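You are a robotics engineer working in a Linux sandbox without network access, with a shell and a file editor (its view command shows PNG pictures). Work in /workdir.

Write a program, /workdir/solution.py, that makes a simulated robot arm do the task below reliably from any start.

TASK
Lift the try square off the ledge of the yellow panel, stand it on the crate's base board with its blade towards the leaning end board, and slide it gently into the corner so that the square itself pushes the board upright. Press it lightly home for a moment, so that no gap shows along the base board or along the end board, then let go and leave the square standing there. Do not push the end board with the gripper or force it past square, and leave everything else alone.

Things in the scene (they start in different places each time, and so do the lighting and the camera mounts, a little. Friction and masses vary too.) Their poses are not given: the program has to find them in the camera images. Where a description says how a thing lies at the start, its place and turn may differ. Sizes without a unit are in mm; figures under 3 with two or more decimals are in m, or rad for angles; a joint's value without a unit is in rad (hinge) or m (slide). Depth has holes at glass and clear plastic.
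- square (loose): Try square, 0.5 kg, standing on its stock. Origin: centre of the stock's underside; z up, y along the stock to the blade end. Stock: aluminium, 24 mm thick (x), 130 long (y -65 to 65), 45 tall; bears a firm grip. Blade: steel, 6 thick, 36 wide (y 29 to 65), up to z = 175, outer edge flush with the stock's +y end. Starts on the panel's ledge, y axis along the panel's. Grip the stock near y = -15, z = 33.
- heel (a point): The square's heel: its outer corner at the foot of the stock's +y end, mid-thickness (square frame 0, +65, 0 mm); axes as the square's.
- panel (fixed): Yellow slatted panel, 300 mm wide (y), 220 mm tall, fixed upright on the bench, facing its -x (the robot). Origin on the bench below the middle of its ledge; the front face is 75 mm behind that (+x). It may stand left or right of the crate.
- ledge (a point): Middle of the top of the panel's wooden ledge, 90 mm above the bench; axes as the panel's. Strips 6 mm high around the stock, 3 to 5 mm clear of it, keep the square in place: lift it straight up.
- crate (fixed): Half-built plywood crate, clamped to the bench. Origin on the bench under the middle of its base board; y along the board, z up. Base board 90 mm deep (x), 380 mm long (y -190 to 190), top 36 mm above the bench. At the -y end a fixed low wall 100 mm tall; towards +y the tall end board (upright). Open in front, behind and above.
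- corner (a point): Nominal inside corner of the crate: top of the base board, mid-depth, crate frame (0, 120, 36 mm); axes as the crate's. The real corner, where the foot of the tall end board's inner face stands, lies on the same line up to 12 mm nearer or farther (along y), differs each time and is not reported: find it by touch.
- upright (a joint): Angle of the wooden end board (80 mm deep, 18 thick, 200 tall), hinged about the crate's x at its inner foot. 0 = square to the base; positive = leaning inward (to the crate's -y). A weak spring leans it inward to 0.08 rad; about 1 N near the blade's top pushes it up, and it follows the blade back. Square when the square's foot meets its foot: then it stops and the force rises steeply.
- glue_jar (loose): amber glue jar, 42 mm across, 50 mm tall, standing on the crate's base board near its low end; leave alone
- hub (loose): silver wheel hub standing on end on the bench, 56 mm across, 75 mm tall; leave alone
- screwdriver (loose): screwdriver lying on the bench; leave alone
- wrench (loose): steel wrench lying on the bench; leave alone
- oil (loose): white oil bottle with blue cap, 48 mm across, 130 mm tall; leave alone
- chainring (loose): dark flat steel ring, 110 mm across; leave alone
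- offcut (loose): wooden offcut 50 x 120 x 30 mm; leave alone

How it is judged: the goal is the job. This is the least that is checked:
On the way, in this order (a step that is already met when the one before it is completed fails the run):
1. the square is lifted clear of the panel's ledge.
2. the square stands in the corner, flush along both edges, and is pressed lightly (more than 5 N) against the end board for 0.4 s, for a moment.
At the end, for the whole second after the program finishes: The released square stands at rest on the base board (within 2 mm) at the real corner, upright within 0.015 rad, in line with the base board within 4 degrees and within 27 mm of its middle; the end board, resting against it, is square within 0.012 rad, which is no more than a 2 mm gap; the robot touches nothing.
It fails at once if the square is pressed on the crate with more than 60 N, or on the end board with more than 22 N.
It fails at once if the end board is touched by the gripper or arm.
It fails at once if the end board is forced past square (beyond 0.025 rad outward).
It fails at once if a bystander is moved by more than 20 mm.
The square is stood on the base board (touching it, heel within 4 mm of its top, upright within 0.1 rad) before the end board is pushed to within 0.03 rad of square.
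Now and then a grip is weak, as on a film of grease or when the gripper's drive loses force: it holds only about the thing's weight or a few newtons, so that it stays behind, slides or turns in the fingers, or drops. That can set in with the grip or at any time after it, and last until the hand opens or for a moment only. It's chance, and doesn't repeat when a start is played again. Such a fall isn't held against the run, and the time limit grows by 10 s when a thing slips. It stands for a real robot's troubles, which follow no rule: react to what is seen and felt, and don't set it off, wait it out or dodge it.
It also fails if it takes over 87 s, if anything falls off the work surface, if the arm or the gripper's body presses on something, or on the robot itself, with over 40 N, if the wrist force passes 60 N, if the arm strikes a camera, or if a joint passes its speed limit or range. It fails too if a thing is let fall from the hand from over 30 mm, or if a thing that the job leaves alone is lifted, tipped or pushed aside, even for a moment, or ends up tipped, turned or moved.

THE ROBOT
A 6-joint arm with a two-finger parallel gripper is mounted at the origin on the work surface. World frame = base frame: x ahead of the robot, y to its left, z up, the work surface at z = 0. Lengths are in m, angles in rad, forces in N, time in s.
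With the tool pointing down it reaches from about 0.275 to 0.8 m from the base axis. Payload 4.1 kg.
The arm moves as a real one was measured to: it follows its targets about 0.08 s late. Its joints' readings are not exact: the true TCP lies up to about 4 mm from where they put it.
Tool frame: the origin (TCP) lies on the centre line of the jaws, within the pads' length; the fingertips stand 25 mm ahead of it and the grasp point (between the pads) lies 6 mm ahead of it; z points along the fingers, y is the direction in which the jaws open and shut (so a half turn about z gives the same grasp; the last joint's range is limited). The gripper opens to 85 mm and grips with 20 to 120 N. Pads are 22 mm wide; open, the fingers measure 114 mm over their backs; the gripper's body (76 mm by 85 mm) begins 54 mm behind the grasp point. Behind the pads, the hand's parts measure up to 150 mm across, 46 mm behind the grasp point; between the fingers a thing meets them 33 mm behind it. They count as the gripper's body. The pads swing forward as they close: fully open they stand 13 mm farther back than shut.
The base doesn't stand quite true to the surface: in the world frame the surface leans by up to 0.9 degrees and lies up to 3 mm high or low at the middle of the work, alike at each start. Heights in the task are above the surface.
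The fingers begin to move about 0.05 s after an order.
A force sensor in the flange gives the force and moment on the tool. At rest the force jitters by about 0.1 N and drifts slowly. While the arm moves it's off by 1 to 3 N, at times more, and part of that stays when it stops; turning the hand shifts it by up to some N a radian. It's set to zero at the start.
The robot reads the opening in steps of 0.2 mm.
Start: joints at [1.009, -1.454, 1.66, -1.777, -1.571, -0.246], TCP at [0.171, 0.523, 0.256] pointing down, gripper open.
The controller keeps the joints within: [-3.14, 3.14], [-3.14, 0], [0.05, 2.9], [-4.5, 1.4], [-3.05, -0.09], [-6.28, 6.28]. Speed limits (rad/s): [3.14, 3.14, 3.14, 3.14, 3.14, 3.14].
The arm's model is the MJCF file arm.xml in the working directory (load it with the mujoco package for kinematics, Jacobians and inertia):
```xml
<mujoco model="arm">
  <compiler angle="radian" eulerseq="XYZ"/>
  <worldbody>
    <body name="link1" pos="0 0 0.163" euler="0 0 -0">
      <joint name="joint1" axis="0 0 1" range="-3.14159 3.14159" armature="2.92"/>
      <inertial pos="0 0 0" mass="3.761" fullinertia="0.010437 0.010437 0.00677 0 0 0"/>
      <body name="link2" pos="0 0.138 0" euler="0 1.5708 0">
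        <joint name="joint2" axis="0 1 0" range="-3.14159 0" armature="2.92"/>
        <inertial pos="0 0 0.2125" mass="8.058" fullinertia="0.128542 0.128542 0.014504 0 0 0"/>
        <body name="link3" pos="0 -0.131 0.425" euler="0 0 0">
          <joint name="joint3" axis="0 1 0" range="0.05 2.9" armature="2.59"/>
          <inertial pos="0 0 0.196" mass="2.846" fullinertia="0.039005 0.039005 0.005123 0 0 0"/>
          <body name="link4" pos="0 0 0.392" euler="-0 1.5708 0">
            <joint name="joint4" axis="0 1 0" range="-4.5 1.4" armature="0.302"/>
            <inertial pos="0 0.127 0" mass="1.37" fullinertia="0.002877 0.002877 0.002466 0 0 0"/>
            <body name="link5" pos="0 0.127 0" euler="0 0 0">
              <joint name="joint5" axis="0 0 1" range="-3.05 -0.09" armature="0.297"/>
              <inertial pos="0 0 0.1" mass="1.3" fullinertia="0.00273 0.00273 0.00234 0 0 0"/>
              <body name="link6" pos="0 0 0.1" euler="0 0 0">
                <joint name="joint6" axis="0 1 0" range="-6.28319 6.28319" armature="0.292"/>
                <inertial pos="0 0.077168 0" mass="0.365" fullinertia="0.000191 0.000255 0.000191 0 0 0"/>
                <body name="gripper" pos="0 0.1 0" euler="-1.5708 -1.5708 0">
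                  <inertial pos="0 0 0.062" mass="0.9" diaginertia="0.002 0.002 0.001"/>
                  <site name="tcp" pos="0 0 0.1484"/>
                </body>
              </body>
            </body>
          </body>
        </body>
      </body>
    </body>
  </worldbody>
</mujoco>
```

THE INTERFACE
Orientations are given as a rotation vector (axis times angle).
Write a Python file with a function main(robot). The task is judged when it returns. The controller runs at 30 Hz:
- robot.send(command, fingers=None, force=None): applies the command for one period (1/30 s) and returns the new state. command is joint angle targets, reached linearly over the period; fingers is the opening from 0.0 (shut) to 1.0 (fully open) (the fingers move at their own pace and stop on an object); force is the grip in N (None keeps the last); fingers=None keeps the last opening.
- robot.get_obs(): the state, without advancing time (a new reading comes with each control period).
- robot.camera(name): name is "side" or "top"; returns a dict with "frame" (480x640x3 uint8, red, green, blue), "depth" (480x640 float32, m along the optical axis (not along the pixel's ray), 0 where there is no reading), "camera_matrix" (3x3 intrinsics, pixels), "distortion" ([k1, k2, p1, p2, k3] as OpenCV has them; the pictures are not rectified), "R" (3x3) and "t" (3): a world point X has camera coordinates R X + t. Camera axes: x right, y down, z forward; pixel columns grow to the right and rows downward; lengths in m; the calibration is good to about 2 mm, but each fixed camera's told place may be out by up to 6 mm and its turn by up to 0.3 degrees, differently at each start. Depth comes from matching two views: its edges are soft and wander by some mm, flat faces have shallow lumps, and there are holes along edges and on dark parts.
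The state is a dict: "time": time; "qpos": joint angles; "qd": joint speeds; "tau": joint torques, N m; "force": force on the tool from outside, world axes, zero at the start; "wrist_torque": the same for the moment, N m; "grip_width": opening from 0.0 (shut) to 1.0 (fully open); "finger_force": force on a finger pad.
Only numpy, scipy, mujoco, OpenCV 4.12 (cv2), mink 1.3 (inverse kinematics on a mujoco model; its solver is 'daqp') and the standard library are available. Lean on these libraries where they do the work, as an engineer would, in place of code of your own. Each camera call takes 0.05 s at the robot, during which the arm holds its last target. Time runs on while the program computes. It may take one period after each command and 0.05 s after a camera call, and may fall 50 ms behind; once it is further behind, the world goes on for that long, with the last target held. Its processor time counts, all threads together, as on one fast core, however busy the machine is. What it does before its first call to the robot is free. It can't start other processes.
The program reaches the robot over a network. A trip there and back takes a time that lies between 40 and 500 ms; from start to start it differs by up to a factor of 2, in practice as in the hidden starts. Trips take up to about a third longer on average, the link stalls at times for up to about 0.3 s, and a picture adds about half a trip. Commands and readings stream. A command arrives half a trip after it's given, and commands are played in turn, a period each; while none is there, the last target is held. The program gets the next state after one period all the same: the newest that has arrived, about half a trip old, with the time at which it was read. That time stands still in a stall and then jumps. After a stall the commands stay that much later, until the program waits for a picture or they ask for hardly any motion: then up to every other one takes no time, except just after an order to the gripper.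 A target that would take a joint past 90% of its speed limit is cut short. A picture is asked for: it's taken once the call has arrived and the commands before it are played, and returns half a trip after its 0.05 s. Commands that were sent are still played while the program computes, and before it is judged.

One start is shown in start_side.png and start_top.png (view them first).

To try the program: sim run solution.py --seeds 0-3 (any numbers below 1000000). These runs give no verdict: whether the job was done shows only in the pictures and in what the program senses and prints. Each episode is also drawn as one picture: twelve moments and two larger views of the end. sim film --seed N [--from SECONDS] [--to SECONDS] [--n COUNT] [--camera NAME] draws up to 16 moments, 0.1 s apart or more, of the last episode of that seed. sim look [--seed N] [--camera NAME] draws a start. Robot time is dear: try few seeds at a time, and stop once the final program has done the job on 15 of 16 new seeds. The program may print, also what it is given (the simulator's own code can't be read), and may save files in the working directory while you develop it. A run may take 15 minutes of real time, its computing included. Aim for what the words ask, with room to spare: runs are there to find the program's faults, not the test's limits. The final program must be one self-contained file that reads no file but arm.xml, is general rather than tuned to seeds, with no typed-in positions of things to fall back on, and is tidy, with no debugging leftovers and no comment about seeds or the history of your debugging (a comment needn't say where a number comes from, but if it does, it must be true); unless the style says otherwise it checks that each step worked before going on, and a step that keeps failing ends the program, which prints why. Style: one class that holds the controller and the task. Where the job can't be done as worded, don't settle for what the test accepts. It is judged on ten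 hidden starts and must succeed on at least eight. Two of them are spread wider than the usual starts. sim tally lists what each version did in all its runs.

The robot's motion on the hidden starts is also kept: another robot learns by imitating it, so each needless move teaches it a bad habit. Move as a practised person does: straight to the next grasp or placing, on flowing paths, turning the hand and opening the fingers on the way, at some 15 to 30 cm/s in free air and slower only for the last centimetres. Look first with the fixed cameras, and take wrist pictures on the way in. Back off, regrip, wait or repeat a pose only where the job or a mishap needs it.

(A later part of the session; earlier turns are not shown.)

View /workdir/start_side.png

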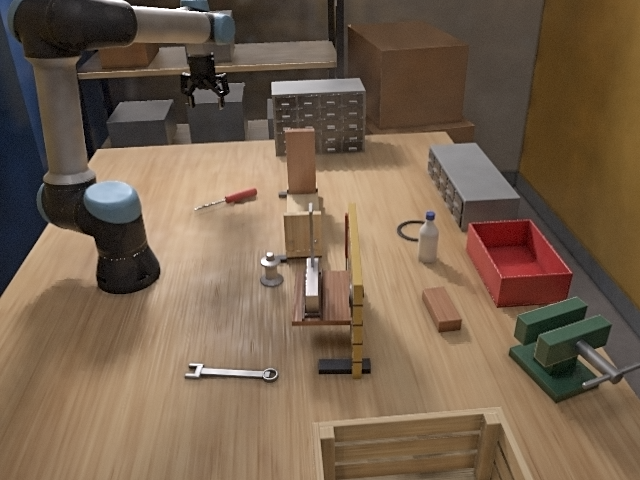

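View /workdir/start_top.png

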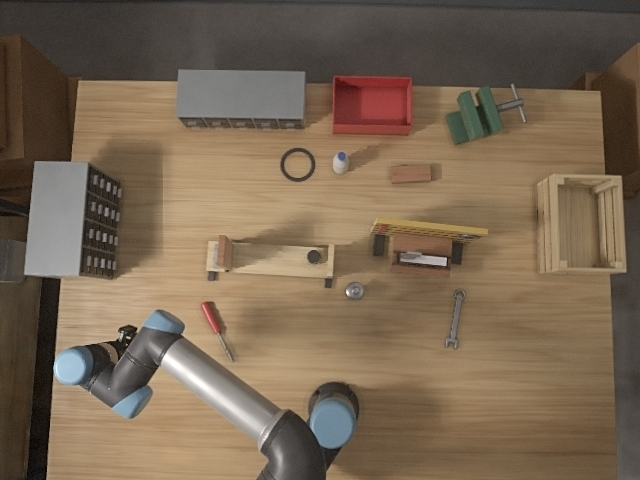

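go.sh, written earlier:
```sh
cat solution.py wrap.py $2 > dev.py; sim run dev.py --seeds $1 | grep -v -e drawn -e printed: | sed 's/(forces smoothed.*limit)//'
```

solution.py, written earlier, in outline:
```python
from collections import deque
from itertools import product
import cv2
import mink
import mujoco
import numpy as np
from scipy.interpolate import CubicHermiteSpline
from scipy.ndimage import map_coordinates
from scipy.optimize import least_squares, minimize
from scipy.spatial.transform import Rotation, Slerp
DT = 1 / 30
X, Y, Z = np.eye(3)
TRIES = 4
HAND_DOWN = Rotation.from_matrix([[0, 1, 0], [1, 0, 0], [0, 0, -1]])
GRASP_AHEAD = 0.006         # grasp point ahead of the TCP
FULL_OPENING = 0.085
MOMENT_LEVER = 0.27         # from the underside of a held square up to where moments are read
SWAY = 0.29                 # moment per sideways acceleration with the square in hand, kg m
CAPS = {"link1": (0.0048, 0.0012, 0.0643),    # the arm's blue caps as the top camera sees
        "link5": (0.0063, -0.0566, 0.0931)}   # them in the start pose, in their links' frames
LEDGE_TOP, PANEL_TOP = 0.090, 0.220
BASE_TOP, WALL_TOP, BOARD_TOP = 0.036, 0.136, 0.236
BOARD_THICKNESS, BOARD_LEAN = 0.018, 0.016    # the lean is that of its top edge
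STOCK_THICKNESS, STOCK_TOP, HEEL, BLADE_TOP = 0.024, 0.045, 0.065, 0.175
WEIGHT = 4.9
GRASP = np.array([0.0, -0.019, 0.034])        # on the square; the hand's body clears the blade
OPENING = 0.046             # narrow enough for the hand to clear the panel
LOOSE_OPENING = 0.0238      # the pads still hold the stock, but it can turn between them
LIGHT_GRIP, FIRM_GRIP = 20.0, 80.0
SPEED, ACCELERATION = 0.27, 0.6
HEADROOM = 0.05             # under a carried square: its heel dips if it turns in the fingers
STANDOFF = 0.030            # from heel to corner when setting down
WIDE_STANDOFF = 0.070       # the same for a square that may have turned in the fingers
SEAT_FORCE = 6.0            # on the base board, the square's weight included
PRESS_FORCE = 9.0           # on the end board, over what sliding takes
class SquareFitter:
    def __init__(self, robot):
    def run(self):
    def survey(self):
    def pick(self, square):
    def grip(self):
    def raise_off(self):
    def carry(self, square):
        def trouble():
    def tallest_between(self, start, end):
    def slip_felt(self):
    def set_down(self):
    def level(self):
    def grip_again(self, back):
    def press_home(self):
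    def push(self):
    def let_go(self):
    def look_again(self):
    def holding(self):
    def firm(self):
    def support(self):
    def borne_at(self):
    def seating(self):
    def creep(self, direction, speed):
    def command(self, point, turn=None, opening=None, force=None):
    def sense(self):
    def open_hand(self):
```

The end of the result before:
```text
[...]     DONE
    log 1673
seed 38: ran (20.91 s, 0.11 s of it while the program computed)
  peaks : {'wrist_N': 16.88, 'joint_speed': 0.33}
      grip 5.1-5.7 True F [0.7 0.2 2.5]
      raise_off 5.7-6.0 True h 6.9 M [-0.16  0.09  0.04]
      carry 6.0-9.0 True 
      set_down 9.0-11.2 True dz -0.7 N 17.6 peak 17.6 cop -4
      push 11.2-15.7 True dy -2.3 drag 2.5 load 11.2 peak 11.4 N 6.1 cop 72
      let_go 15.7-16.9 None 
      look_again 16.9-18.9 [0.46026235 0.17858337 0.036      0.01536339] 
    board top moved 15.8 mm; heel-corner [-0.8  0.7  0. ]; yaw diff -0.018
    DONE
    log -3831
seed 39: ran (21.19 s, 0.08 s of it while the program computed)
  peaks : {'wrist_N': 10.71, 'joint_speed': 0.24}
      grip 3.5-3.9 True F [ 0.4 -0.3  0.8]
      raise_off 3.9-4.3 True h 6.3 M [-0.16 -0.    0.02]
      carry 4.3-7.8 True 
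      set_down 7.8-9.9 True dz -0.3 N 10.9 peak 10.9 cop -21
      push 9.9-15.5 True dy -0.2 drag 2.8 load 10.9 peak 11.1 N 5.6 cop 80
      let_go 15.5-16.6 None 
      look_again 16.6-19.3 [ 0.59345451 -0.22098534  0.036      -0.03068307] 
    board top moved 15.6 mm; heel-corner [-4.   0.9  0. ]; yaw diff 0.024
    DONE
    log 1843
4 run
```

```bash
cd /workdir; cat > an6.py <<'E'
import pickle
from solution import *
s=SquareFitter.__new__(SquareFitter);rows=[]
for k in (-2846,1673,-3831,1843):
    d=pickle.load(open(f'logs/r{k}.pkl','rb'));s.top_pose=d['top'];row=[];co=np.r_[d['co'][:2],.036,d['co'][2]]
    for i in (0,-1):
        p=dict(d['pics'][i][1]);p['colour']=p['colour'].astype(np.float32);v=s.on_bench(p)
        K=7;im=cv2.resize(p['colour'][...,::-1].astype(np.uint8),None,fx=K,fy=K,interpolation=cv2.INTER_CUBIC)
        def dots(pts,pose,col):
            for u in (s.project(v,s.placed(pts,pose))+.5)*K-.5: cv2.circle(im,tuple(u.round().astype(int).tolist()),2,col,-1)
        y0=-.016 if i==0 else 0
        dots(s.patch((-.04,0,.04),(y0,y0+.018),.2),co,(0,255,0));dots(s.patch((-.045,.045),np.linspace(-.28,0,8),0),co,(0,255,0))
        if i:
            dots(s.patch((-.012,.012),(-.13,-.09,-.05),.045)+s.patch([0],(-.036,0),.175),co,(0,0,255))
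        u,w=(s.project(v,s.placed((0,-.08,.06),co)[0])*K).astype(int);row.append(im[w-210:w+190,u-430:u+430])
    rows.append(np.hstack(row))
cv2.imwrite('a.png',np.vstack(rows))
E
python an6.py; sim tally | tail -30
```

View /workdir/a.png

```text
versions 1-1: 6 runs
version 2, cap.py: 18 runs, on seeds 6-23; peak wrist force 0 N, highest fall 0 mm, largest shift of a thing to be left alone 0 mm
version 3, exp.py: 2 runs, on seeds 0-1; peak wrist force 14 N, highest fall 0 mm, largest shift of a thing to be left alone 0 mm
version 4, exp.py: 12 runs, on seeds 2-13; peak wrist force 13 N, highest fall 52 mm, largest shift of a thing to be left alone 0 mm
version 5, exp2.py: 9 runs, on seeds 0-2,5-10; peak wrist force 12 N, highest fall 0 mm, largest shift of a thing to be left alone 0 mm
version 6, dev.py: 4 runs, on seeds 0-3; peak wrist force 12 N, highest fall 0 mm, largest shift of a thing to be left alone 0 mm
version 7, dev.py: 3 runs, on seeds 0-1,3; peak wrist force 18 N, highest fall 1 mm, largest shift of a thing to be left alone 0 mm
version 8, dev.py: 2 runs, on seeds 1,3; peak wrist force 29 N, highest fall 4 mm, largest shift of a thing to be left alone 0 mm
version 9, dev.py: 1 runs, on seeds 1; peak wrist force 3 N, highest fall 0 mm, largest shift of a thing to be left alone 0 mm
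version 10, dev.py: 1 runs, on seeds 1; peak wrist force 11 N, highest fall 0 mm, largest shift of a thing to be left alone 0 mm
version 11, dev.py: 12 runs, on seeds 24-35; peak wrist force 15 N, highest fall 0 mm, largest shift of a thing to be left alone 0 mm
version 12, dev.py: 5 runs, on seeds 0-1,3-5; peak wrist force 12 N, highest fall 156 mm, largest shift of a thing to be left alone 34 mm
version 13, dev.py: 4 runs, on seeds 36-39; peak wrist force 17 N, highest fall 0 mm, largest shift of a thing to be left alone 0 mm
The program as it stands hasn't run.
```

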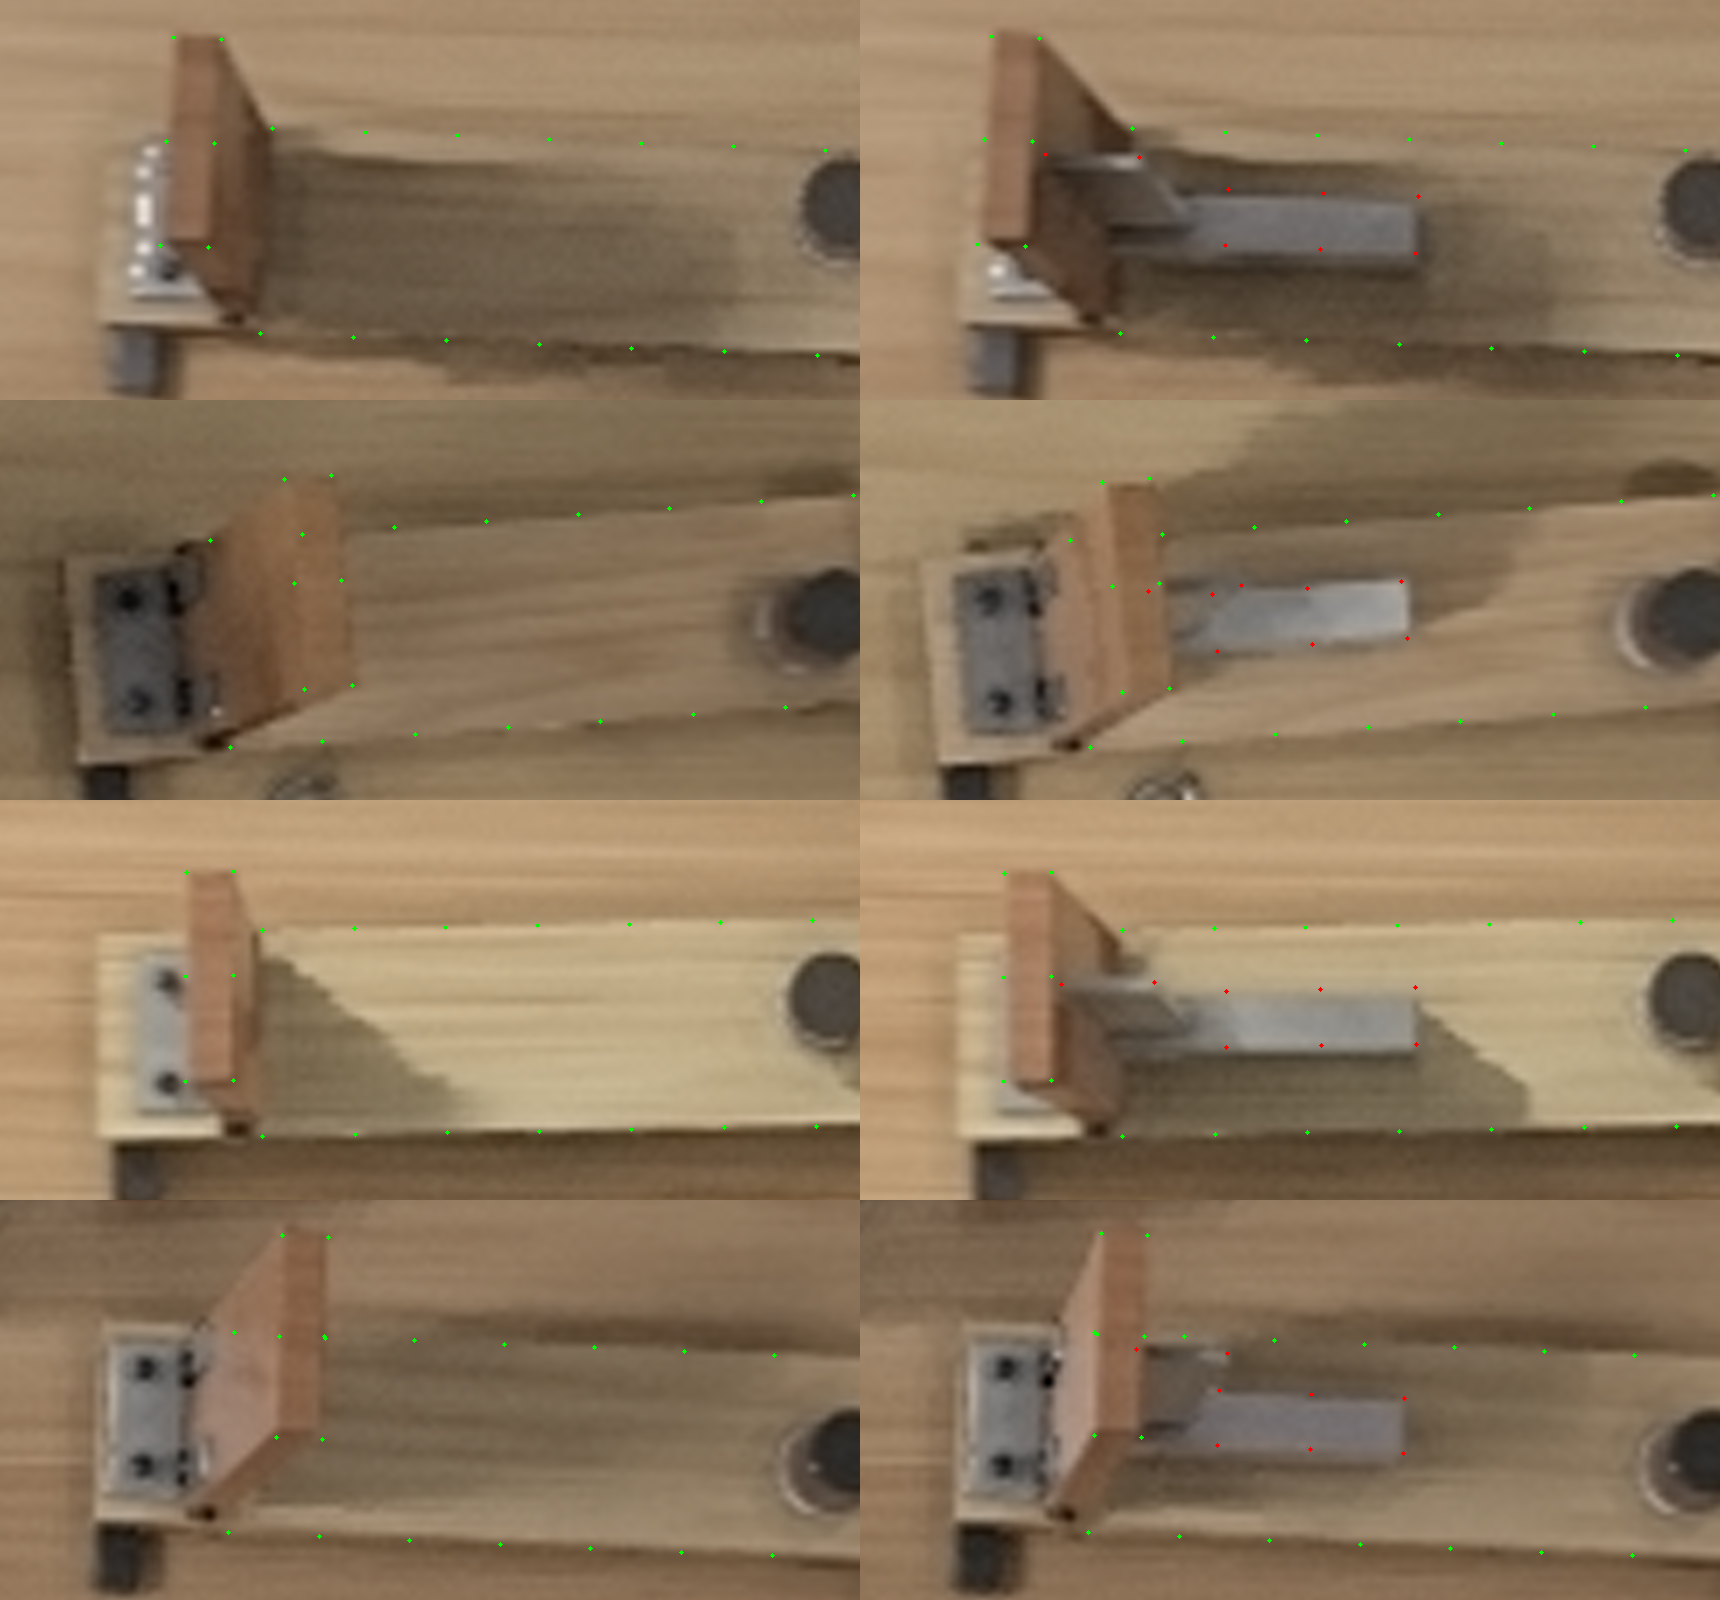

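```bash
cd /workdir; cat > an7.py <<'E'
import pickle,glob
from solution import *
from scipy.signal import find_peaks
s=SquareFitter.__new__(SquareFitter)
for k in (-2846,1673,-3831,1843):
    d=pickle.load(open(f'logs/r{k}.pkl','rb'));s.top_pose=d['top'];co=np.r_[d['co'][:2],.036,d['co'][2]];out=[]
    for i in (0,-2,-1):
        p=dict(d['pics'][i][1]);p['colour']=p['colour'].astype(np.float32);v=s.on_bench(p)
        c=-.016 if i==0 else 0;ys=np.arange(-.008,.026,.0001)+c
        xs=np.r_[np.linspace(-.035,-.02,10),np.linspace(.02,.035,10)]
        P=s.placed(s.patch(xs,ys,.2),co).reshape(20,-1,3)
        col=np.array([s.sample(v,v['colour'][...,j],P,order=3).mean(0) for j in range(3)])
        g=np.linalg.norm(np.gradient(col,axis=1),axis=0);a=ys-c<.006;b=ys-c>.012
        out.append([ys[m][g[m].argmax()]*1e3 for m in (a,b)]+[g[a].max()*10,g[b].max()*10])
    out=np.array(out);print(k,'edge moved',(out[1:,:2]-out[0,:2]).round(1).tolist(),'strength',out[[0,2],2:].round(0).tolist())
for f in sorted(glob.glob('logs/r*.pkl')):
    d=pickle.load(open(f,'rb'));L=d['log'];A=L[L[:,1]==6]
    if len(A)<50: continue
    A=A[np.r_[True,np.diff(A[:,0])>1e-6]];C=Rotation.from_rotvec(-d['co'][2]*Z);y=C.apply(A[:,5:8])[:,1]*1e3;M=C.apply(A[:,11:14])[:,0]
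    j=np.argmax(M<-1.0);stop=y[j];m=np.nonzero((y>stop-20)&(y<stop-8))[0];m=m[(m>2)&(m<j)]
    if len(m)<3: continue
    st=M[m+1]-M[m-1];i=m[st.argmin()];i=i if M[i+1]-M[i]<M[i]-M[i-1] else i-1
    print(f,'touch to stop %.1f..%.1f'%(stop-y[i+1],stop-y[i]),'step %.2f'%st.min(),'slide M %.2f'%np.median(M[i-6:i]))
E
python an7.py
```

```text
-2846 edge moved [[14.8, 10.8], [14.9, 10.8]] strength [[12.0, 17.0], [17.0, 12.0]]
1673 edge moved [[14.1, 5.5], [13.9, 5.6]] strength [[3.0, 4.0], [6.0, 10.0]]
-3831 edge moved [[15.3, 15.6], [15.3, 15.6]] strength [[14.0, 10.0], [19.0, 10.0]]
1843 edge moved [[18.3, 16.3], [18.5, 16.3]] strength [[8.0, 12.0], [6.0, 20.0]]
logs/r-1130.pkl touch to stop 14.0..14.8 step -0.20 slide M -0.41
logs/r-1224.pkl touch to stop 13.4..14.2 step -0.17 slide M -0.44
logs/r-1335.pkl touch to stop 13.4..14.3 step -0.19 slide M -0.55
logs/r-1351.pkl touch to stop 13.9..14.7 step -0.28 slide M -0.37
logs/r-1839.pkl touch to stop 13.9..14.0 step -0.15 slide M -0.40
logs/r-2107.pkl touch to stop 13.3..13.9 step -0.22 slide M -0.36
logs/r-2517.pkl touch to stop 14.1..14.2 step -0.10 slide M -0.40
logs/r-2846.pkl touch to stop 13.7..14.1 step -0.21 slide M -0.41
logs/r-3516.pkl touch to stop 13.1..14.1 step -0.20 slide M -0.42
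logs/r-3831.pkl touch to stop 13.3..14.1 step -0.18 slide M -0.32
logs/r1412.pkl touch to stop 13.6..14.3 step -0.16 slide M -0.40
logs/r1440.pkl touch to stop 14.1..14.2 step -0.14 slide M -0.38
logs/r1455.pkl touch to stop 13.6..14.3 step -0.16 slide M -0.42
logs/r1514.pkl touch to stop 16.3..16.8 step -0.14 slide M -0.41
logs/r1673.pkl touch to stop 14.0..15.0 step -0.16 slide M -0.36
logs/r1827.pkl touch to stop 21.7..17.2 step -0.15 slide M 0.01
logs/r1843.pkl touch to stop 13.6..14.3 step -0.17 slide M -0.48
logs/r3564.pkl touch to stop 13.7..14.7 step -0.16 slide M -0.48
logs/r3714.pkl touch to stop 14.0..14.1 step -0.13 slide M -0.49
```

```bash
cd /workdir; cat > f_back.py <<'E'
_r=L.run
def run(s):
    s.stops=[];p=L.push
    def push(s_):
        r=p(s_);s.stops.append((s.at-s.home)@s.inward*1e3);s.last=s.point.copy();return r
    L.push=push
    _r(s)
    for k in range(45): s.command(s.point)
    s.follow([s.last-.003*s.inward],s.turn,speed=.1)
    for k in range(10): s.command(s.point)
    y0=(s.at-s.home)@s.inward*1e3;n=len(s.log);s.grip();s.push()
    print('hand travel from regrip to stop %.2f mm (about 0.2 is contact give)'%(s.stops[-1]-y0))
L.run=run
E
sh go.sh 36-37 f_back.py; sed -n 1,330p solution.py
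```

```text
seed 36: ran (23.42 s)
  peaks : {'wrist_N': 11.25, 'joint_speed': 0.31}
      grip 4.9-5.5 True F [-0.5 -0.3  1.4]
      raise_off 5.5-6.0 True h 7.5 M [-0.13 -0.02 -0.01]
      carry 6.0-8.9 True 
      set_down 8.9-10.9 True dz -0.8 N 10.9 peak 11.1 cop -4
      push 10.9-16.4 True dy 1.3 drag 2.8 load 11.0 peak 11.3 N 6.8 cop 64
      let_go 16.4-17.6 None 
      grip 20.3-20.7 True F [-1.1 -0.7  1.6]
      push 20.7-22.0 True dy -0.1 drag 2.8 load 10.9 peak 11.0 N 6.7 cop 47
    hand travel from regrip to stop 0.45 mm (about 0.2 is contact give)
    DONE
    log -2846
seed 37: ran (20.91 s)
  peaks : {'wrist_N': 10.75, 'joint_speed': 0.25}
      grip 3.3-3.7 True F [0.  0.  1.8]
      raise_off 3.7-4.1 True h 7.3 M [-0.13  0.01 -0.  ]
      carry 4.1-7.8 True 
      set_down 7.8-9.2 True dz 1.2 N 9.3 peak 9.8 cop -14
      push 9.2-13.8 True dy -1.6 drag 2.2 load 10.6 peak 10.6 N 5.2 cop 68
      let_go 13.8-14.9 None 
      grip 17.6-18.1 True F [-0.2 -0.1  1.6]
      push 18.1-19.5 True dy -2.7 drag 2.2 load 10.6 peak 10.6 N 5.1 cop 71
    hand travel from regrip to stop 0.62 mm (about 0.2 is contact give)
    DONE
    log 1673
2 run
"""Stand a try square in a crate's corner so that it pushes the end board upright.

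All work is done in the bench frame: the base frame tipped and raised onto the bench's surface.
A thing's pose is (x, y, z, yaw). The hand's pose is its grasp point and its turn away from
"pointing down, jaws along x", so that it shares its axes with a square it holds.
"""
from collections import deque
from itertools import product

import cv2
import mink
import mujoco
import numpy as np
from scipy.interpolate import CubicHermiteSpline
from scipy.ndimage import map_coordinates
from scipy.optimize import least_squares, minimize
from scipy.spatial.transform import Rotation, Slerp

DT = 1 / 30
X, Y, Z = np.eye(3)
TRIES = 4

# Robot
HAND_DOWN = Rotation.from_matrix([[0, 1, 0], [1, 0, 0], [0, 0, -1]])
GRASP_AHEAD = 0.006         # grasp point ahead of the TCP
FULL_OPENING = 0.085
MOMENT_LEVER = 0.27         # from the underside of a held square up to where moments are read
SWAY = 0.29                 # moment per sideways acceleration with the square in hand, kg m
CAPS = {"link1": (0.0044, 0.0019, 0.0643),    # the arm's blue caps as the top camera sees
        "link5": (0.0056, -0.0566, 0.0926)}   # them in the start pose, in their links' frames

# Things
LEDGE_TOP, PANEL_TOP = 0.090, 0.220
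BASE_TOP, WALL_TOP, BOARD_TOP = 0.036, 0.136, 0.236
BOARD_THICKNESS, BOARD_LEAN = 0.018, 0.016    # the lean is that of its top edge
STOCK_THICKNESS, STOCK_TOP, HEEL, BLADE_TOP = 0.024, 0.045, 0.065, 0.175
WEIGHT = 4.9

# Handling
GRASP = np.array([0.0, -0.020, 0.034])        # on the square; the hand's body clears the blade
OPENING = 0.046             # narrow enough for the hand to clear the panel
LOOSE_OPENING = 0.0238      # the pads still hold the stock, but it can turn between them
LIGHT_GRIP, FIRM_GRIP = 20.0, 80.0
SPEED, ACCELERATION = 0.27, 0.6
TRAVEL_HEIGHT = 0.315       # of the empty hand: its fingertips clear the blade on the ledge
HEADROOM = 0.05             # under a carried square: its heel dips if it turns in the fingers
STANDOFF = 0.030            # from heel to corner when setting down
WIDE_STANDOFF = 0.070       # the same for a square that may have turned in the fingers
OVERRUN = 0.006             # past the seen corner; much more and the hand's body meets the blade
SEAT_FORCE = 6.0            # on the base board, the square's weight included
PRESS_FORCE = 9.0           # on the end board, over what sliding takes


class SquareFitter:
    """The task, with the arm controller and the vision it needs."""

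    def __init__(self, robot):
        self.robot = robot
        model = mujoco.MjModel.from_xml_path("arm.xml")
        self.planned = mink.Configuration(model)
        self.measured = mink.Configuration(model)
        self.tcp_task = mink.FrameTask("tcp", "site", position_cost=1.0, orientation_cost=1.0)
        self.history = deque(maxlen=3)      # (time, hand velocity, moment) of the latest readings
        self.obs = robot.get_obs()
        self.planned.update(self.obs["qpos"])

    # ------------------------------------------------------------------ the task

    def run(self):
        square = self.survey()
        for _ in range(TRIES):
            if self.pick(square) and self.carry() and self.set_down() and self.press_home():
                self.let_go()
                return
            print("lost the square; looking for it")
            square = self.look_again()
        raise RuntimeError("the square keeps getting away")

    def survey(self):
        """Find the bench, the crate's corner and the square. Returns the square's pose."""
        top, side = self.picture("top"), self.picture("side")
        self.calibrate(top, side)
        view = self.on_bench(top)
        self.corner = self.find_corner(view)
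        self.panel = self.find_panel(view)
        self.crate_turn = Rotation.from_rotvec(self.corner[3] * Z)
        self.inward = self.crate_turn.apply(Y)
        self.home = self.placed(GRASP - HEEL * Y, self.corner)[0]   # hand, with the square in the corner
        self.sense()
        self.point, self.turn = self.at, self.at_turn
        return self.panel

    def pick(self, square):
        """Come down on the stock from above, grip it and raise it until its weight is felt."""
        turn = Rotation.from_rotvec(square[3] * Z)
        grasp = self.placed(GRASP, square)[0]
        above = np.r_[self.placed(GRASP - 0.008 * Y, square)[0, :2], TRAVEL_HEIGHT]
        if not self.follow([above, grasp], turn, rounding=0.085, turning=(0.0, 0.6), opening=OPENING, stop=self.bump()):
            raise RuntimeError("the hand met something on its way to the square")
        for _ in range(TRIES):
            if not self.grip():
                return False
            if self.raise_off():
                return True
            if not self.holding():
                return False
            print("the square stayed behind; gripping again")
            self.follow([grasp], turn, speed=0.04)
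            self.open_hand()
        raise RuntimeError("the square does not come up with the hand")

    def grip(self):
        """Close lightly, giving way sideways, then firm up. False if the stock is not there."""
        for _ in range(TRIES):
            for _ in range(45):
                self.command(self.point, opening=0.0, force=LIGHT_GRIP)
                if self.width > STOCK_THICKNESS + 0.015:
                    self.empty_force, self.empty_moment = self.force, self.moment
                elif self.obs["finger_force"] > 0.5 * LIGHT_GRIP or self.width < STOCK_THICKNESS - 0.004:
                    break
            for k in range(1, 25):
                aside = np.clip((self.empty_moment - self.moment)[1] / MOMENT_LEVER, -15, 15)
                self.command(self.point + 6e-6 * aside * self.fresh * self.turn.apply(X), opening=0.0,
                             force=np.interp(k, (0, 5), (LIGHT_GRIP, FIRM_GRIP)))
                if k >= 5 and self.firm():
                    return self.holding()
            if not self.holding():
                return False
            print("the grip is weak; gripping again")
            self.open_hand()
        raise RuntimeError("the gripper does not reach its force")

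    def raise_off(self):
        """Lift straight up past the strips. True once the whole square hangs in the hand."""
        start = self.point
        self.slipped = False
        for k in range(1, 45):
            rise = min(self.point[2] - start[2] + min(0.01 * k, 0.05) * DT, 0.016)
            self.command(start + rise * Z)
            risen = self.at[2] - start[2]
            pitch, roll, _ = self.moment - self.empty_moment
            hanging = -0.27 < pitch < -0.085 and abs(roll) < 0.12 and (self.force - self.empty_force)[2] < -2.5
            if self.firm() and hanging and risen > 0.006:
                self.hanging_grip = self.obs["finger_force"]
                return True
            if not self.firm() or risen > 0.015:
                break
            self.slipped = risen > 0.009    # still not hanging: the heel has stayed on the ledge
        return False

    def carry(self):
        """Take the square over whatever lies between to just above the base board."""
        start = self.point
        over = self.home - WIDE_STANDOFF * self.inward
        height = self.tallest_between(start, over) + HEADROOM + GRASP[2]
        landing = self.home - STANDOFF * self.inward + 0.012 * Z
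        self.steady_moments = deque(maxlen=9)

        def trouble():
            self.slipped = self.slipped or self.slip_felt()
            descending = np.linalg.norm((self.point - over)[:2]) < 0.06 and self.point[2] < self.home[2] + 0.12
            return not self.holding() or (self.slipped and descending)

        self.follow([np.r_[start[:2], height], np.r_[over[:2], height], landing], self.crate_turn,
                    rounding=(0.7 * (height - start[2]), 0.09), turning=(0.2, 0.8), ends=(0.05, 0.01), stop=trouble)
        return self.holding()

    def tallest_between(self, start, end):
        """Height of the tallest fixture that the square and fingers pass over on a straight way."""
        way = np.linspace(start, end, 40)
        tallest = BASE_TOP
        for pose, low, high, top in ((self.corner, (-0.045, -0.34), (0.045, -0.28), WALL_TOP),
                                     (self.corner, (-0.045, -0.01), (0.045, 0.02), BOARD_TOP),
                                     (self.panel, (-0.04, -0.085), (0.075, 0.085), LEDGE_TOP),
                                     (self.panel, (0.075, -0.15), (0.095, 0.15), PANEL_TOP)):
            local = Rotation.from_rotvec(-pose[3] * Z).apply(way - pose[:3])[:, :2]
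            if ((local > np.subtract(low, (0.06, 0.09))) & (local < np.add(high, (0.06, 0.05)))).all(axis=1).any():
                tallest = max(tallest, top)
        return tallest

    def set_down(self):
        """Lower the square by feel and make sure that it stands flat on the base board."""
        if self.slipped:
            print("the square slipped in the fingers; setting it down with care")
            self.follow([self.home - WIDE_STANDOFF * self.inward + 0.07 * Z], self.crate_turn, speed=0.15)
        self.search_from = 0.02 if self.slipped else 0.008
        readings = [np.r_[self.force, self.moment]]
        while self.point[2] > self.home[2] - 0.008:
            fastest = 0.04 if not self.firm() else 0.01 if self.slipped else 0.02
            speed = np.clip(4 * (self.point[2] - self.home[2] - 0.002), 0.004, fastest)
            self.command(self.point + self.creep(-Z, speed))
            if not self.holding():
                return False
            self.free_force, self.free_moment = np.split(np.median(readings, axis=0), 2)
            if len(readings) > 3 and self.support() > 3:
                break
            if self.fresh:
                readings.append(np.r_[self.force, self.moment])
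        settled = self.obs["time"] + 0.2
        while self.obs["time"] < settled:
            self.command(self.point + self.seating())
        if abs(self.at[2] - self.home[2]) < 0.004 and self.support() > 3 and -0.05 < self.borne_at() < 0.03:
            return True
        print("the square is not flat on the base board; levelling it and gripping again")
        self.level()
        self.search_from = 0.025
        return self.grip_again(0.0)

    def level(self):
        """With the fingers loosened, go down until the square has swung flat onto its stock."""
        for _ in range(8):
            self.command(self.point, opening=LOOSE_OPENING, force=LIGHT_GRIP)
        while self.point[2] > self.home[2] and self.support() < 16:
            self.command(self.point + self.creep(-Z, 0.012))

    def grip_again(self, back):
        """Take a fresh grip on the square where it stands on the base board."""
        self.open_hand()
        self.follow([np.r_[(self.point - back * self.inward)[:2], self.home[2]]], self.crate_turn, speed=0.1)
        held = self.grip()
        self.free_force = self.empty_force - WEIGHT * Z
        return held

    def press_home(self):
        """Slide into the corner and press; grip again if the fingers slide along the stock."""
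        self.drag = [2.5] * 5
        for _ in range(TRIES):
            if self.push():
                return True
            print("the press did not build up; gripping again")
            back = 0.008 if (self.home - self.point) @ self.inward < self.search_from else 0.0
            self.search_from += back
            if not self.holding() or not self.grip_again(back):
                return False
        raise RuntimeError("the square does not come to rest against the end board")

    def push(self):
        """True once the square has been pressed against the foot of the end board for a moment."""
        speed, touched, pressing = 0.0, None, None
        while self.holding() and self.firm():
            now, gap = self.obs["time"], (self.home - self.point) @ self.inward
            load = (self.free_force - self.force) @ self.inward
            press = load - np.clip(np.median(self.drag), 1.5, 4.5)
            if press > 2.5:
                touched, speed = touched or now, 0.0
                step = 0.00025 * (PRESS_FORCE - press) * self.fresh * DT * self.inward
            else:
                touched = None
                speed = min(speed + 0.1 * DT, np.clip(3 * (gap - self.search_from), 0.0035, 0.025))
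                step = self.creep(self.inward, speed)
                if self.fresh and self.velocity @ self.inward > 0.002:
                    self.drag.append(load)
            pressing = (pressing or now) if press > PRESS_FORCE - 2.5 else None
            if pressing and now - pressing > 0.7:
                if gap > self.search_from + 0.008:
                    raise RuntimeError("the square is blocked short of the corner")
                return True
            if gap < -OVERRUN or (touched and now - touched > 3):
                break
            self.command(self.point + step + self.seating())
        return False

    def let_go(self):
        """Ease off, open, and rise clear of the stock."""
        for _ in range(5):
            self.command(self.point - 0.0001 * self.inward)
        self.open_hand()
        if not self.follow([self.point + 0.07 * Z - 0.01 * self.inward], self.turn, speed=0.2, stop=self.bump()):
            raise RuntimeError("the hand caught on something as it withdrew")

    def look_again(self):
        """Rise, draw back out of the top camera's way, and find the square standing somewhere."""
        self.open_hand()
        up = np.r_[self.point[:2], max(self.point[2] + 0.01, TRAVEL_HEIGHT)]
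        back = np.r_[0.3 * up[:2] / np.linalg.norm(up[:2]), up[2]]
        self.follow([up, back], self.turn, rounding=0.02)
        square = self.find_square(self.on_bench(self.picture("top")))
        if square is None:
            raise RuntimeError("the square has fallen and is not standing on its stock")
        return square

    # ------------------------------------------------------------------ touch

    def holding(self):
        return abs(self.width - STOCK_THICKNESS) < 0.005

    def firm(self):
        return self.obs["finger_force"] > 0.6 * FIRM_GRIP

    def bump(self):
        """A test of whether the hand has run into something since now."""
        free = self.force
        return lambda: np.linalg.norm(self.force - free) > 15

    def slip_felt(self):
        """A change of pad force, or a jolt that the hand's own motion does not explain."""
        if abs(self.obs["finger_force"] - self.hanging_grip) > 2:
            return True
        (t0, v0, _), (t1, v1, moment), (t2, v2, _) = self.history
        if not self.fresh or t2 - t0 > 3 * DT:
            return False
        before, after = (v1 - v0) / (t1 - t0), (v2 - v1) / (t2 - t1)
        steady = moment - SWAY * np.cross(Z, self.at_turn.inv().apply(before + after) / 2)
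        self.steady_moments.append(steady)
        jolt = np.linalg.norm(steady - np.median(self.steady_moments, axis=0))
        return len(self.steady_moments) > 4 and jolt > 0.1 + 0.5 * np.linalg.norm(after - before)

    def support(self):
        """Force with which the base board bears the square."""
        return (self.force - self.free_force)[2]

    def borne_at(self):
        """Where along the stock (the square's y) that force acts."""
        drag = (self.force - self.free_force) @ self.inward
        moment = (self.moment - self.free_moment)[0] - MOMENT_LEVER * drag
        return GRASP[1] + moment / max(self.support(), 1.0)

    def seating(self):
        """A step up or down that keeps the square lightly on the base board."""
        step = np.clip(6e-6 * (self.support() - SEAT_FORCE), -3e-5, 1e-4) * self.fresh
        return step * Z if step > 0 or self.point[2] > self.home[2] - 0.005 else 0 * Z

    def creep(self, direction, speed):
        """A step that never gets far ahead of the arm's last reading, however the link stalls."""
        room = 0.25 * speed + 0.0002 - (self.point - self.at) @ direction
        return np.clip(room, 0.0005 * DT * self.fresh, speed * DT) * direction

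    # ------------------------------------------------------------------ the arm

    def command(self, point, turn=None, opening=None, force=None):
```

```bash
cd /workdir; python - <<'E'
s=open('solution.py').read()
def R(a,b):
    global s
    assert s.count(a)==1,a
    s=s.replace(a,b)
R("self.search_from = 0.02 if self.slipped else 0.008","self.search_from = 0.02 if self.slipped else 0.008      # how far short of the seen corner to creep")
R("self.drag = [2.5] * 5","self.drag = [2.5] * 5       # forces felt while sliding, begun with a fair guess")
R("opening=OPENING, stop=self.bump()):\n            raise RuntimeError(\"the hand met","opening=OPENING,\n                           stop=self.bump()):\n            raise RuntimeError(\"the hand met")
open('solution.py','w').write(s)
E
sim run solution.py --seeds 100-107 | sed 's/(forces smoothed.*limit)//' | grep -v printed:
```

```text
seed 100: ran (17.8 s)
  peaks : {'wrist_N': 11.33, 'joint_speed': 0.31}
    done: the square stands in the corner
seed 101: ran (18.98 s)
  peaks : {'wrist_N': 10.61, 'joint_speed': 0.24}
    the grip is weak; gripping again
    done: the square stands in the corner
seed 102: ran (27.02 s)
  peaks : {'wrist_N': 10.95, 'joint_speed': 0.31}
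    the square is not flat on the base board; levelling it and gripping again
    the press did not build up; gripping again
    done: the square stands in the corner
seed 103: ran (17.6 s)
  peaks : {'wrist_N': 10.34, 'joint_speed': 0.32}
    done: the square stands in the corner
seed 104: ran (29.54 s)
  peaks : {'wrist_N': 11.23, 'joint_speed': 0.33}
    the square slipped in the fingers; setting it down with care
    the square is not flat on the base board; levelling it and gripping again
    done: the square stands in the corner
seed 105: ran (19.07 s)
  peaks : {'wrist_N': 11.22, 'joint_speed': 0.29}
    done: the square stands in the corner
seed 106: ran (18.27 s)
  peaks : {'wrist_N': 10.98, 'joint_speed': 0.26}
    done: the square stands in the corner
seed 107: ran (18.22 s)
  peaks : {'wrist_N': 11.48, 'joint_speed': 0.35}
    done: the square stands in the corner
seed 100 drawn, picture: /workdir/pics/film_89_100.png
seed 101 drawn, picture: /workdir/pics/film_89_101.png
seed 102 drawn, picture: /workdir/pics/film_89_102.png
seed 103 drawn, picture: /workdir/pics/film_89_103.png
seed 104 drawn, picture: /workdir/pics/film_89_104.png
seed 105 drawn, picture: /workdir/pics/film_89_105.png
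seed 106 drawn, picture: /workdir/pics/film_89_106.png
seed 107 drawn, picture: /workdir/pics/film_89_107.png
8 run
```

```bash
cd /workdir; cp pics/film_89_102.png b.png; sim film --seed 102 --from 8 --to 26 --n 16; sh go.sh 102
```

View /workdir/b.png

```text
picture: /workdir/pics/part_4_102.png
seed 102: ran (18.52 s)
  peaks : {'wrist_N': 12.2, 'joint_speed': 0.31}
      grip 4.5-5.1 True F [-0.  -0.  -0.5]
      raise_off 5.1-5.6 True h 8.1 M [-0.14 -0.01 -0.01]
      carry 5.6-8.5 True 
      set_down 8.5-10.8 True dz -0.7 N 14.5 peak 14.5 cop -7
      push 10.8-16.0 True dy 0.3 drag 2.5 load 11.2 peak 11.5 N 6.6 cop 82
      let_go 16.0-17.2 None 
    DONE
    log -2181
1 run
```

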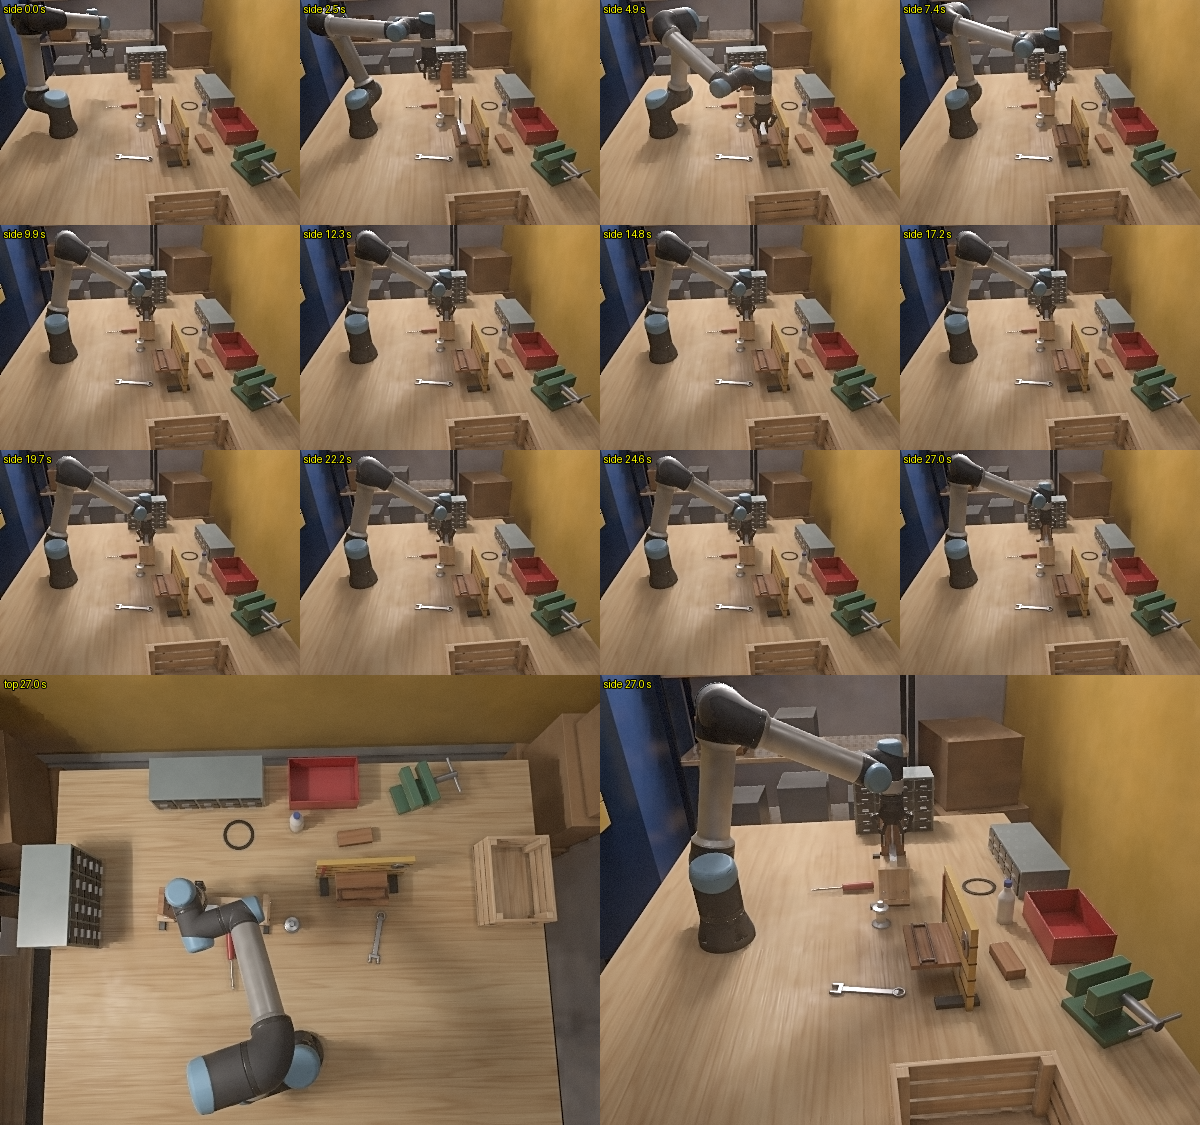

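```bash
cd /workdir; sim run solution.py --seeds 108-115 | sed 's/(forces smoothed.*limit)//' | grep -v -e printed: -e drawn; sim tally | tail -4
python - <<'E'
import cv2,glob,numpy as np
ims=[]
for k in range(100,116):
    f=sorted(glob.glob(f'/workdir/pics/film_*_{k}.png'),key=lambda f:int(f.split('_')[-2]))[0]
    im=cv2.imread(f)[770:1080,830:1050].copy();im=cv2.resize(im,None,fx=1.5,fy=1.5,interpolation=cv2.INTER_CUBIC);cv2.putText(im,str(k),(5,20),0,.7,(0,255,255),2);ims.append(im)
ims+=[ims[0]*0]*2
cv2.imwrite('/workdir/a.png',np.vstack([np.hstack(ims[i:i+6]) for i in (0,6,12)]))
E
```

View /workdir/a.png

```text
seed 108: ran (19.1 s)
  peaks : {'wrist_N': 11.13, 'joint_speed': 0.34}
    done: the square stands in the corner
seed 109: ran (17.45 s)
  peaks : {'wrist_N': 10.54, 'joint_speed': 0.29}
    done: the square stands in the corner
seed 110: ran (18.37 s)
  peaks : {'wrist_N': 11.07, 'joint_speed': 0.28}
    done: the square stands in the corner
seed 111: ran (18.26 s)
  peaks : {'wrist_N': 12.24, 'joint_speed': 0.35}
    done: the square stands in the corner
seed 112: ran (22.56 s)
  peaks : {'wrist_N': 11.91, 'joint_speed': 0.32}
    the press did not build up; gripping again
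    the grip is weak; gripping again
    done: the square stands in the corner
seed 113: ran (18.77 s)
  peaks : {'wrist_N': 11.91, 'joint_speed': 0.29}
    done: the square stands in the corner
seed 114: ran (16.82 s)
  peaks : {'wrist_N': 10.91, 'joint_speed': 0.28}
    done: the square stands in the corner
seed 115: ran (17.26 s)
  peaks : {'wrist_N': 10.81, 'joint_speed': 0.28}
    done: the square stands in the corner
8 run
version 13, dev.py: 4 runs, on seeds 36-39; peak wrist force 17 N, highest fall 0 mm, largest shift of a thing to be left alone 0 mm
version 14, dev.py: 2 runs, on seeds 36-37; peak wrist force 11 N, highest fall 0 mm, largest shift of a thing to be left alone 0 mm
version 15, solution.py as it stands: 16 runs, on seeds 100-115; peak wrist force 12 N, highest fall 0 mm, largest shift of a thing to be left alone 0 mm
version 16, dev.py: 1 runs, on seeds 102; peak wrist force 12 N, highest fall 0 mm, largest shift of a thing to be left alone 0 mm
```

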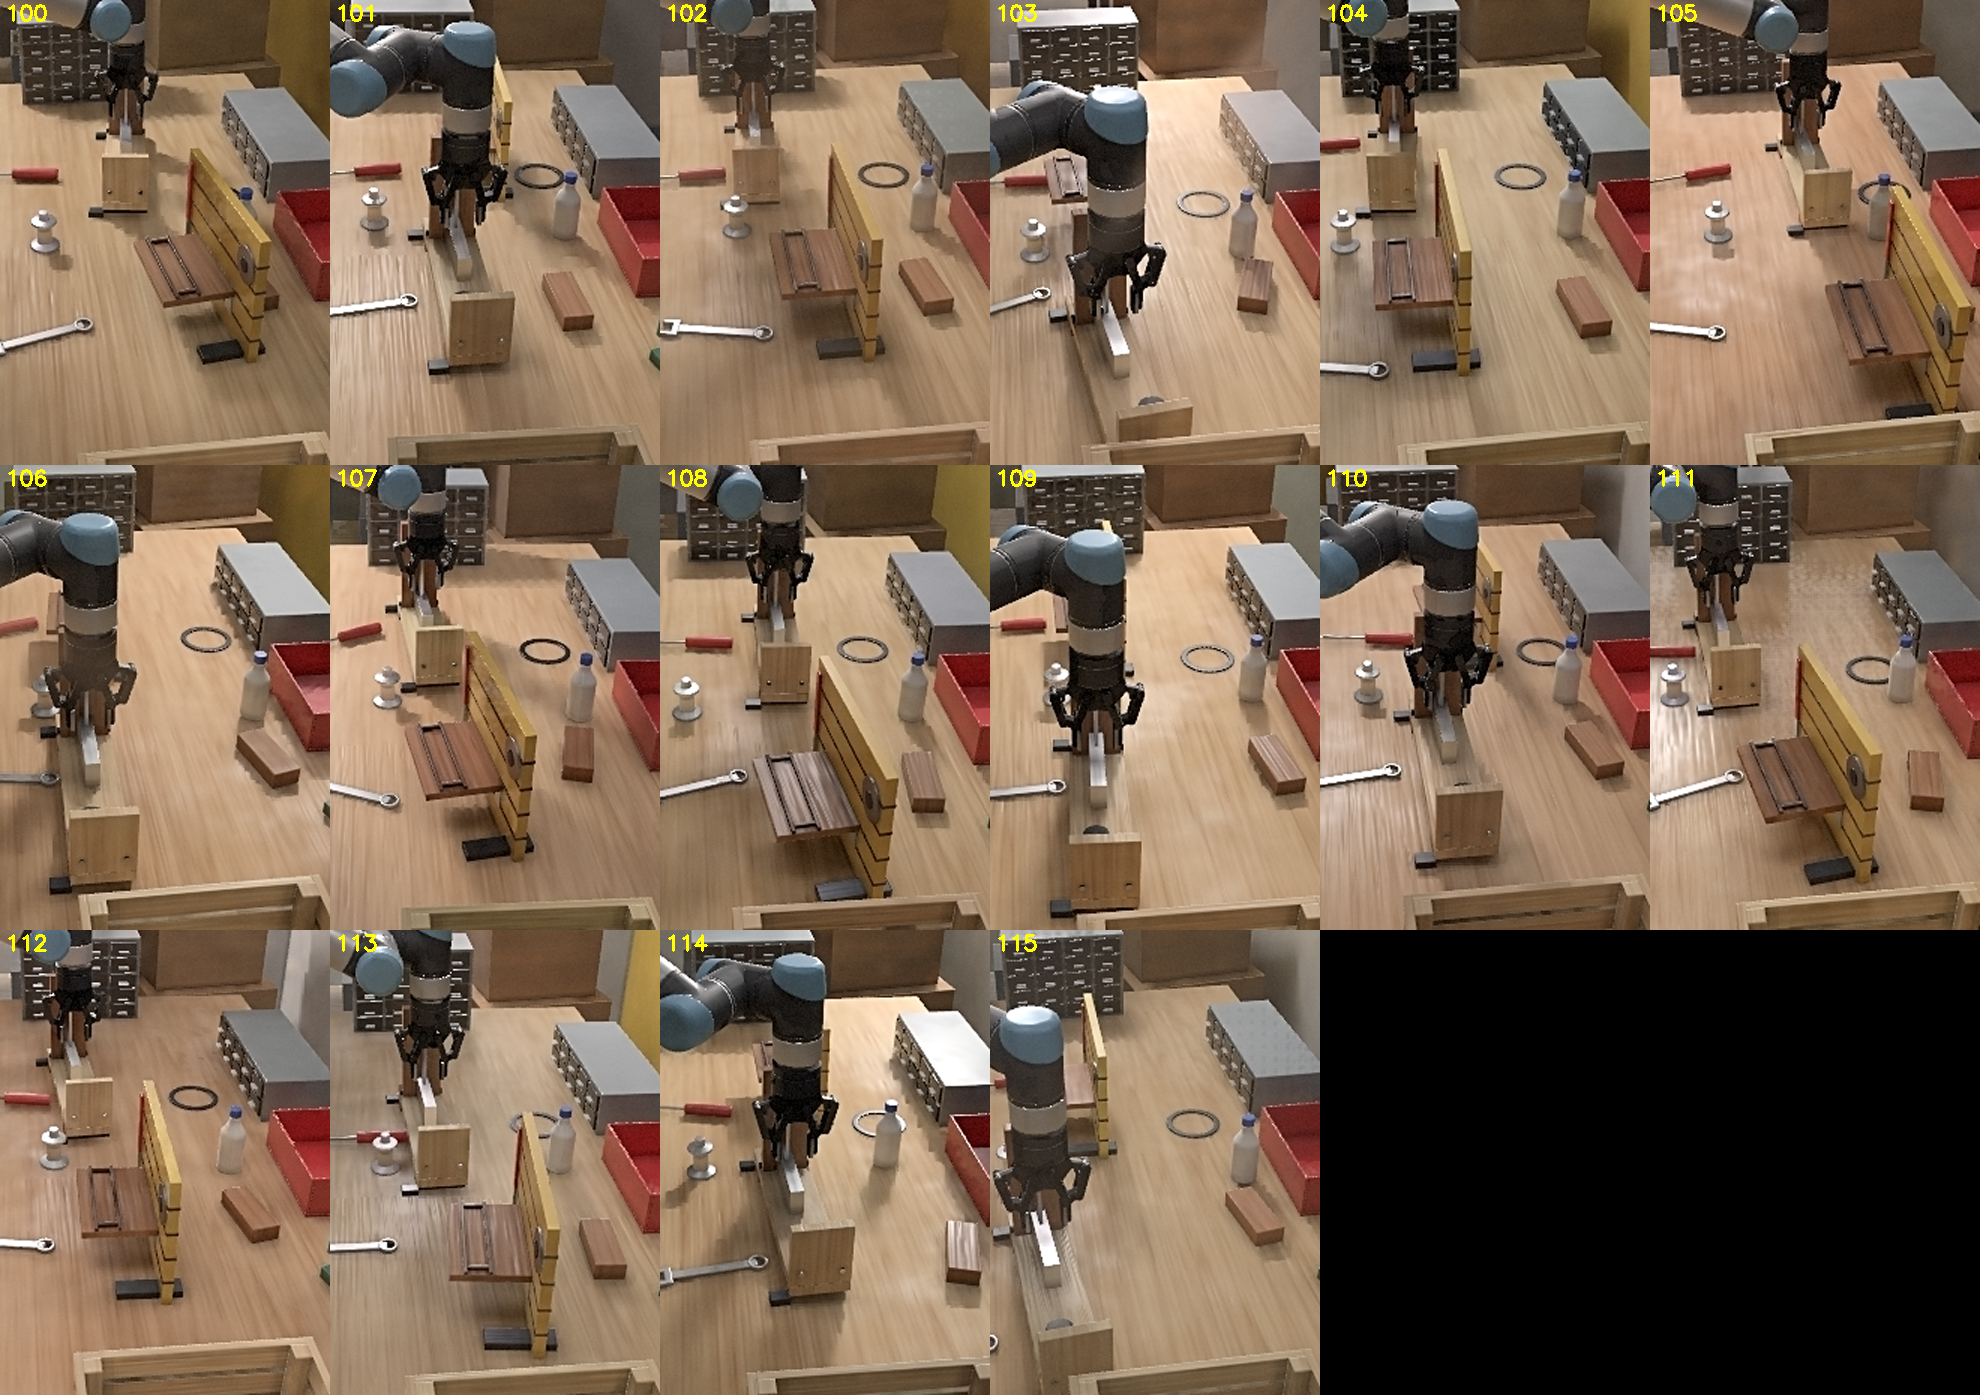

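```bash
cd /workdir; mkdir -p scratch; for f in *; do case $f in solution.py|arm.xml|start_*.png|pics|scratch) ;; *) mv "$f" scratch/;; esac; done; ls; grep -n -i -E 'seed|pickle|debug|open\(' solution.py; sim tally | grep 'as it stands'
```

```text
arm.xml
pics
scratch
solution.py
start_side.png
start_top.png
version 15, solution.py as it stands: 16 runs, on seeds 100-115; peak wrist force 12 N, highest fall 0 mm, largest shift of a thing to be left alone 0 mm
```

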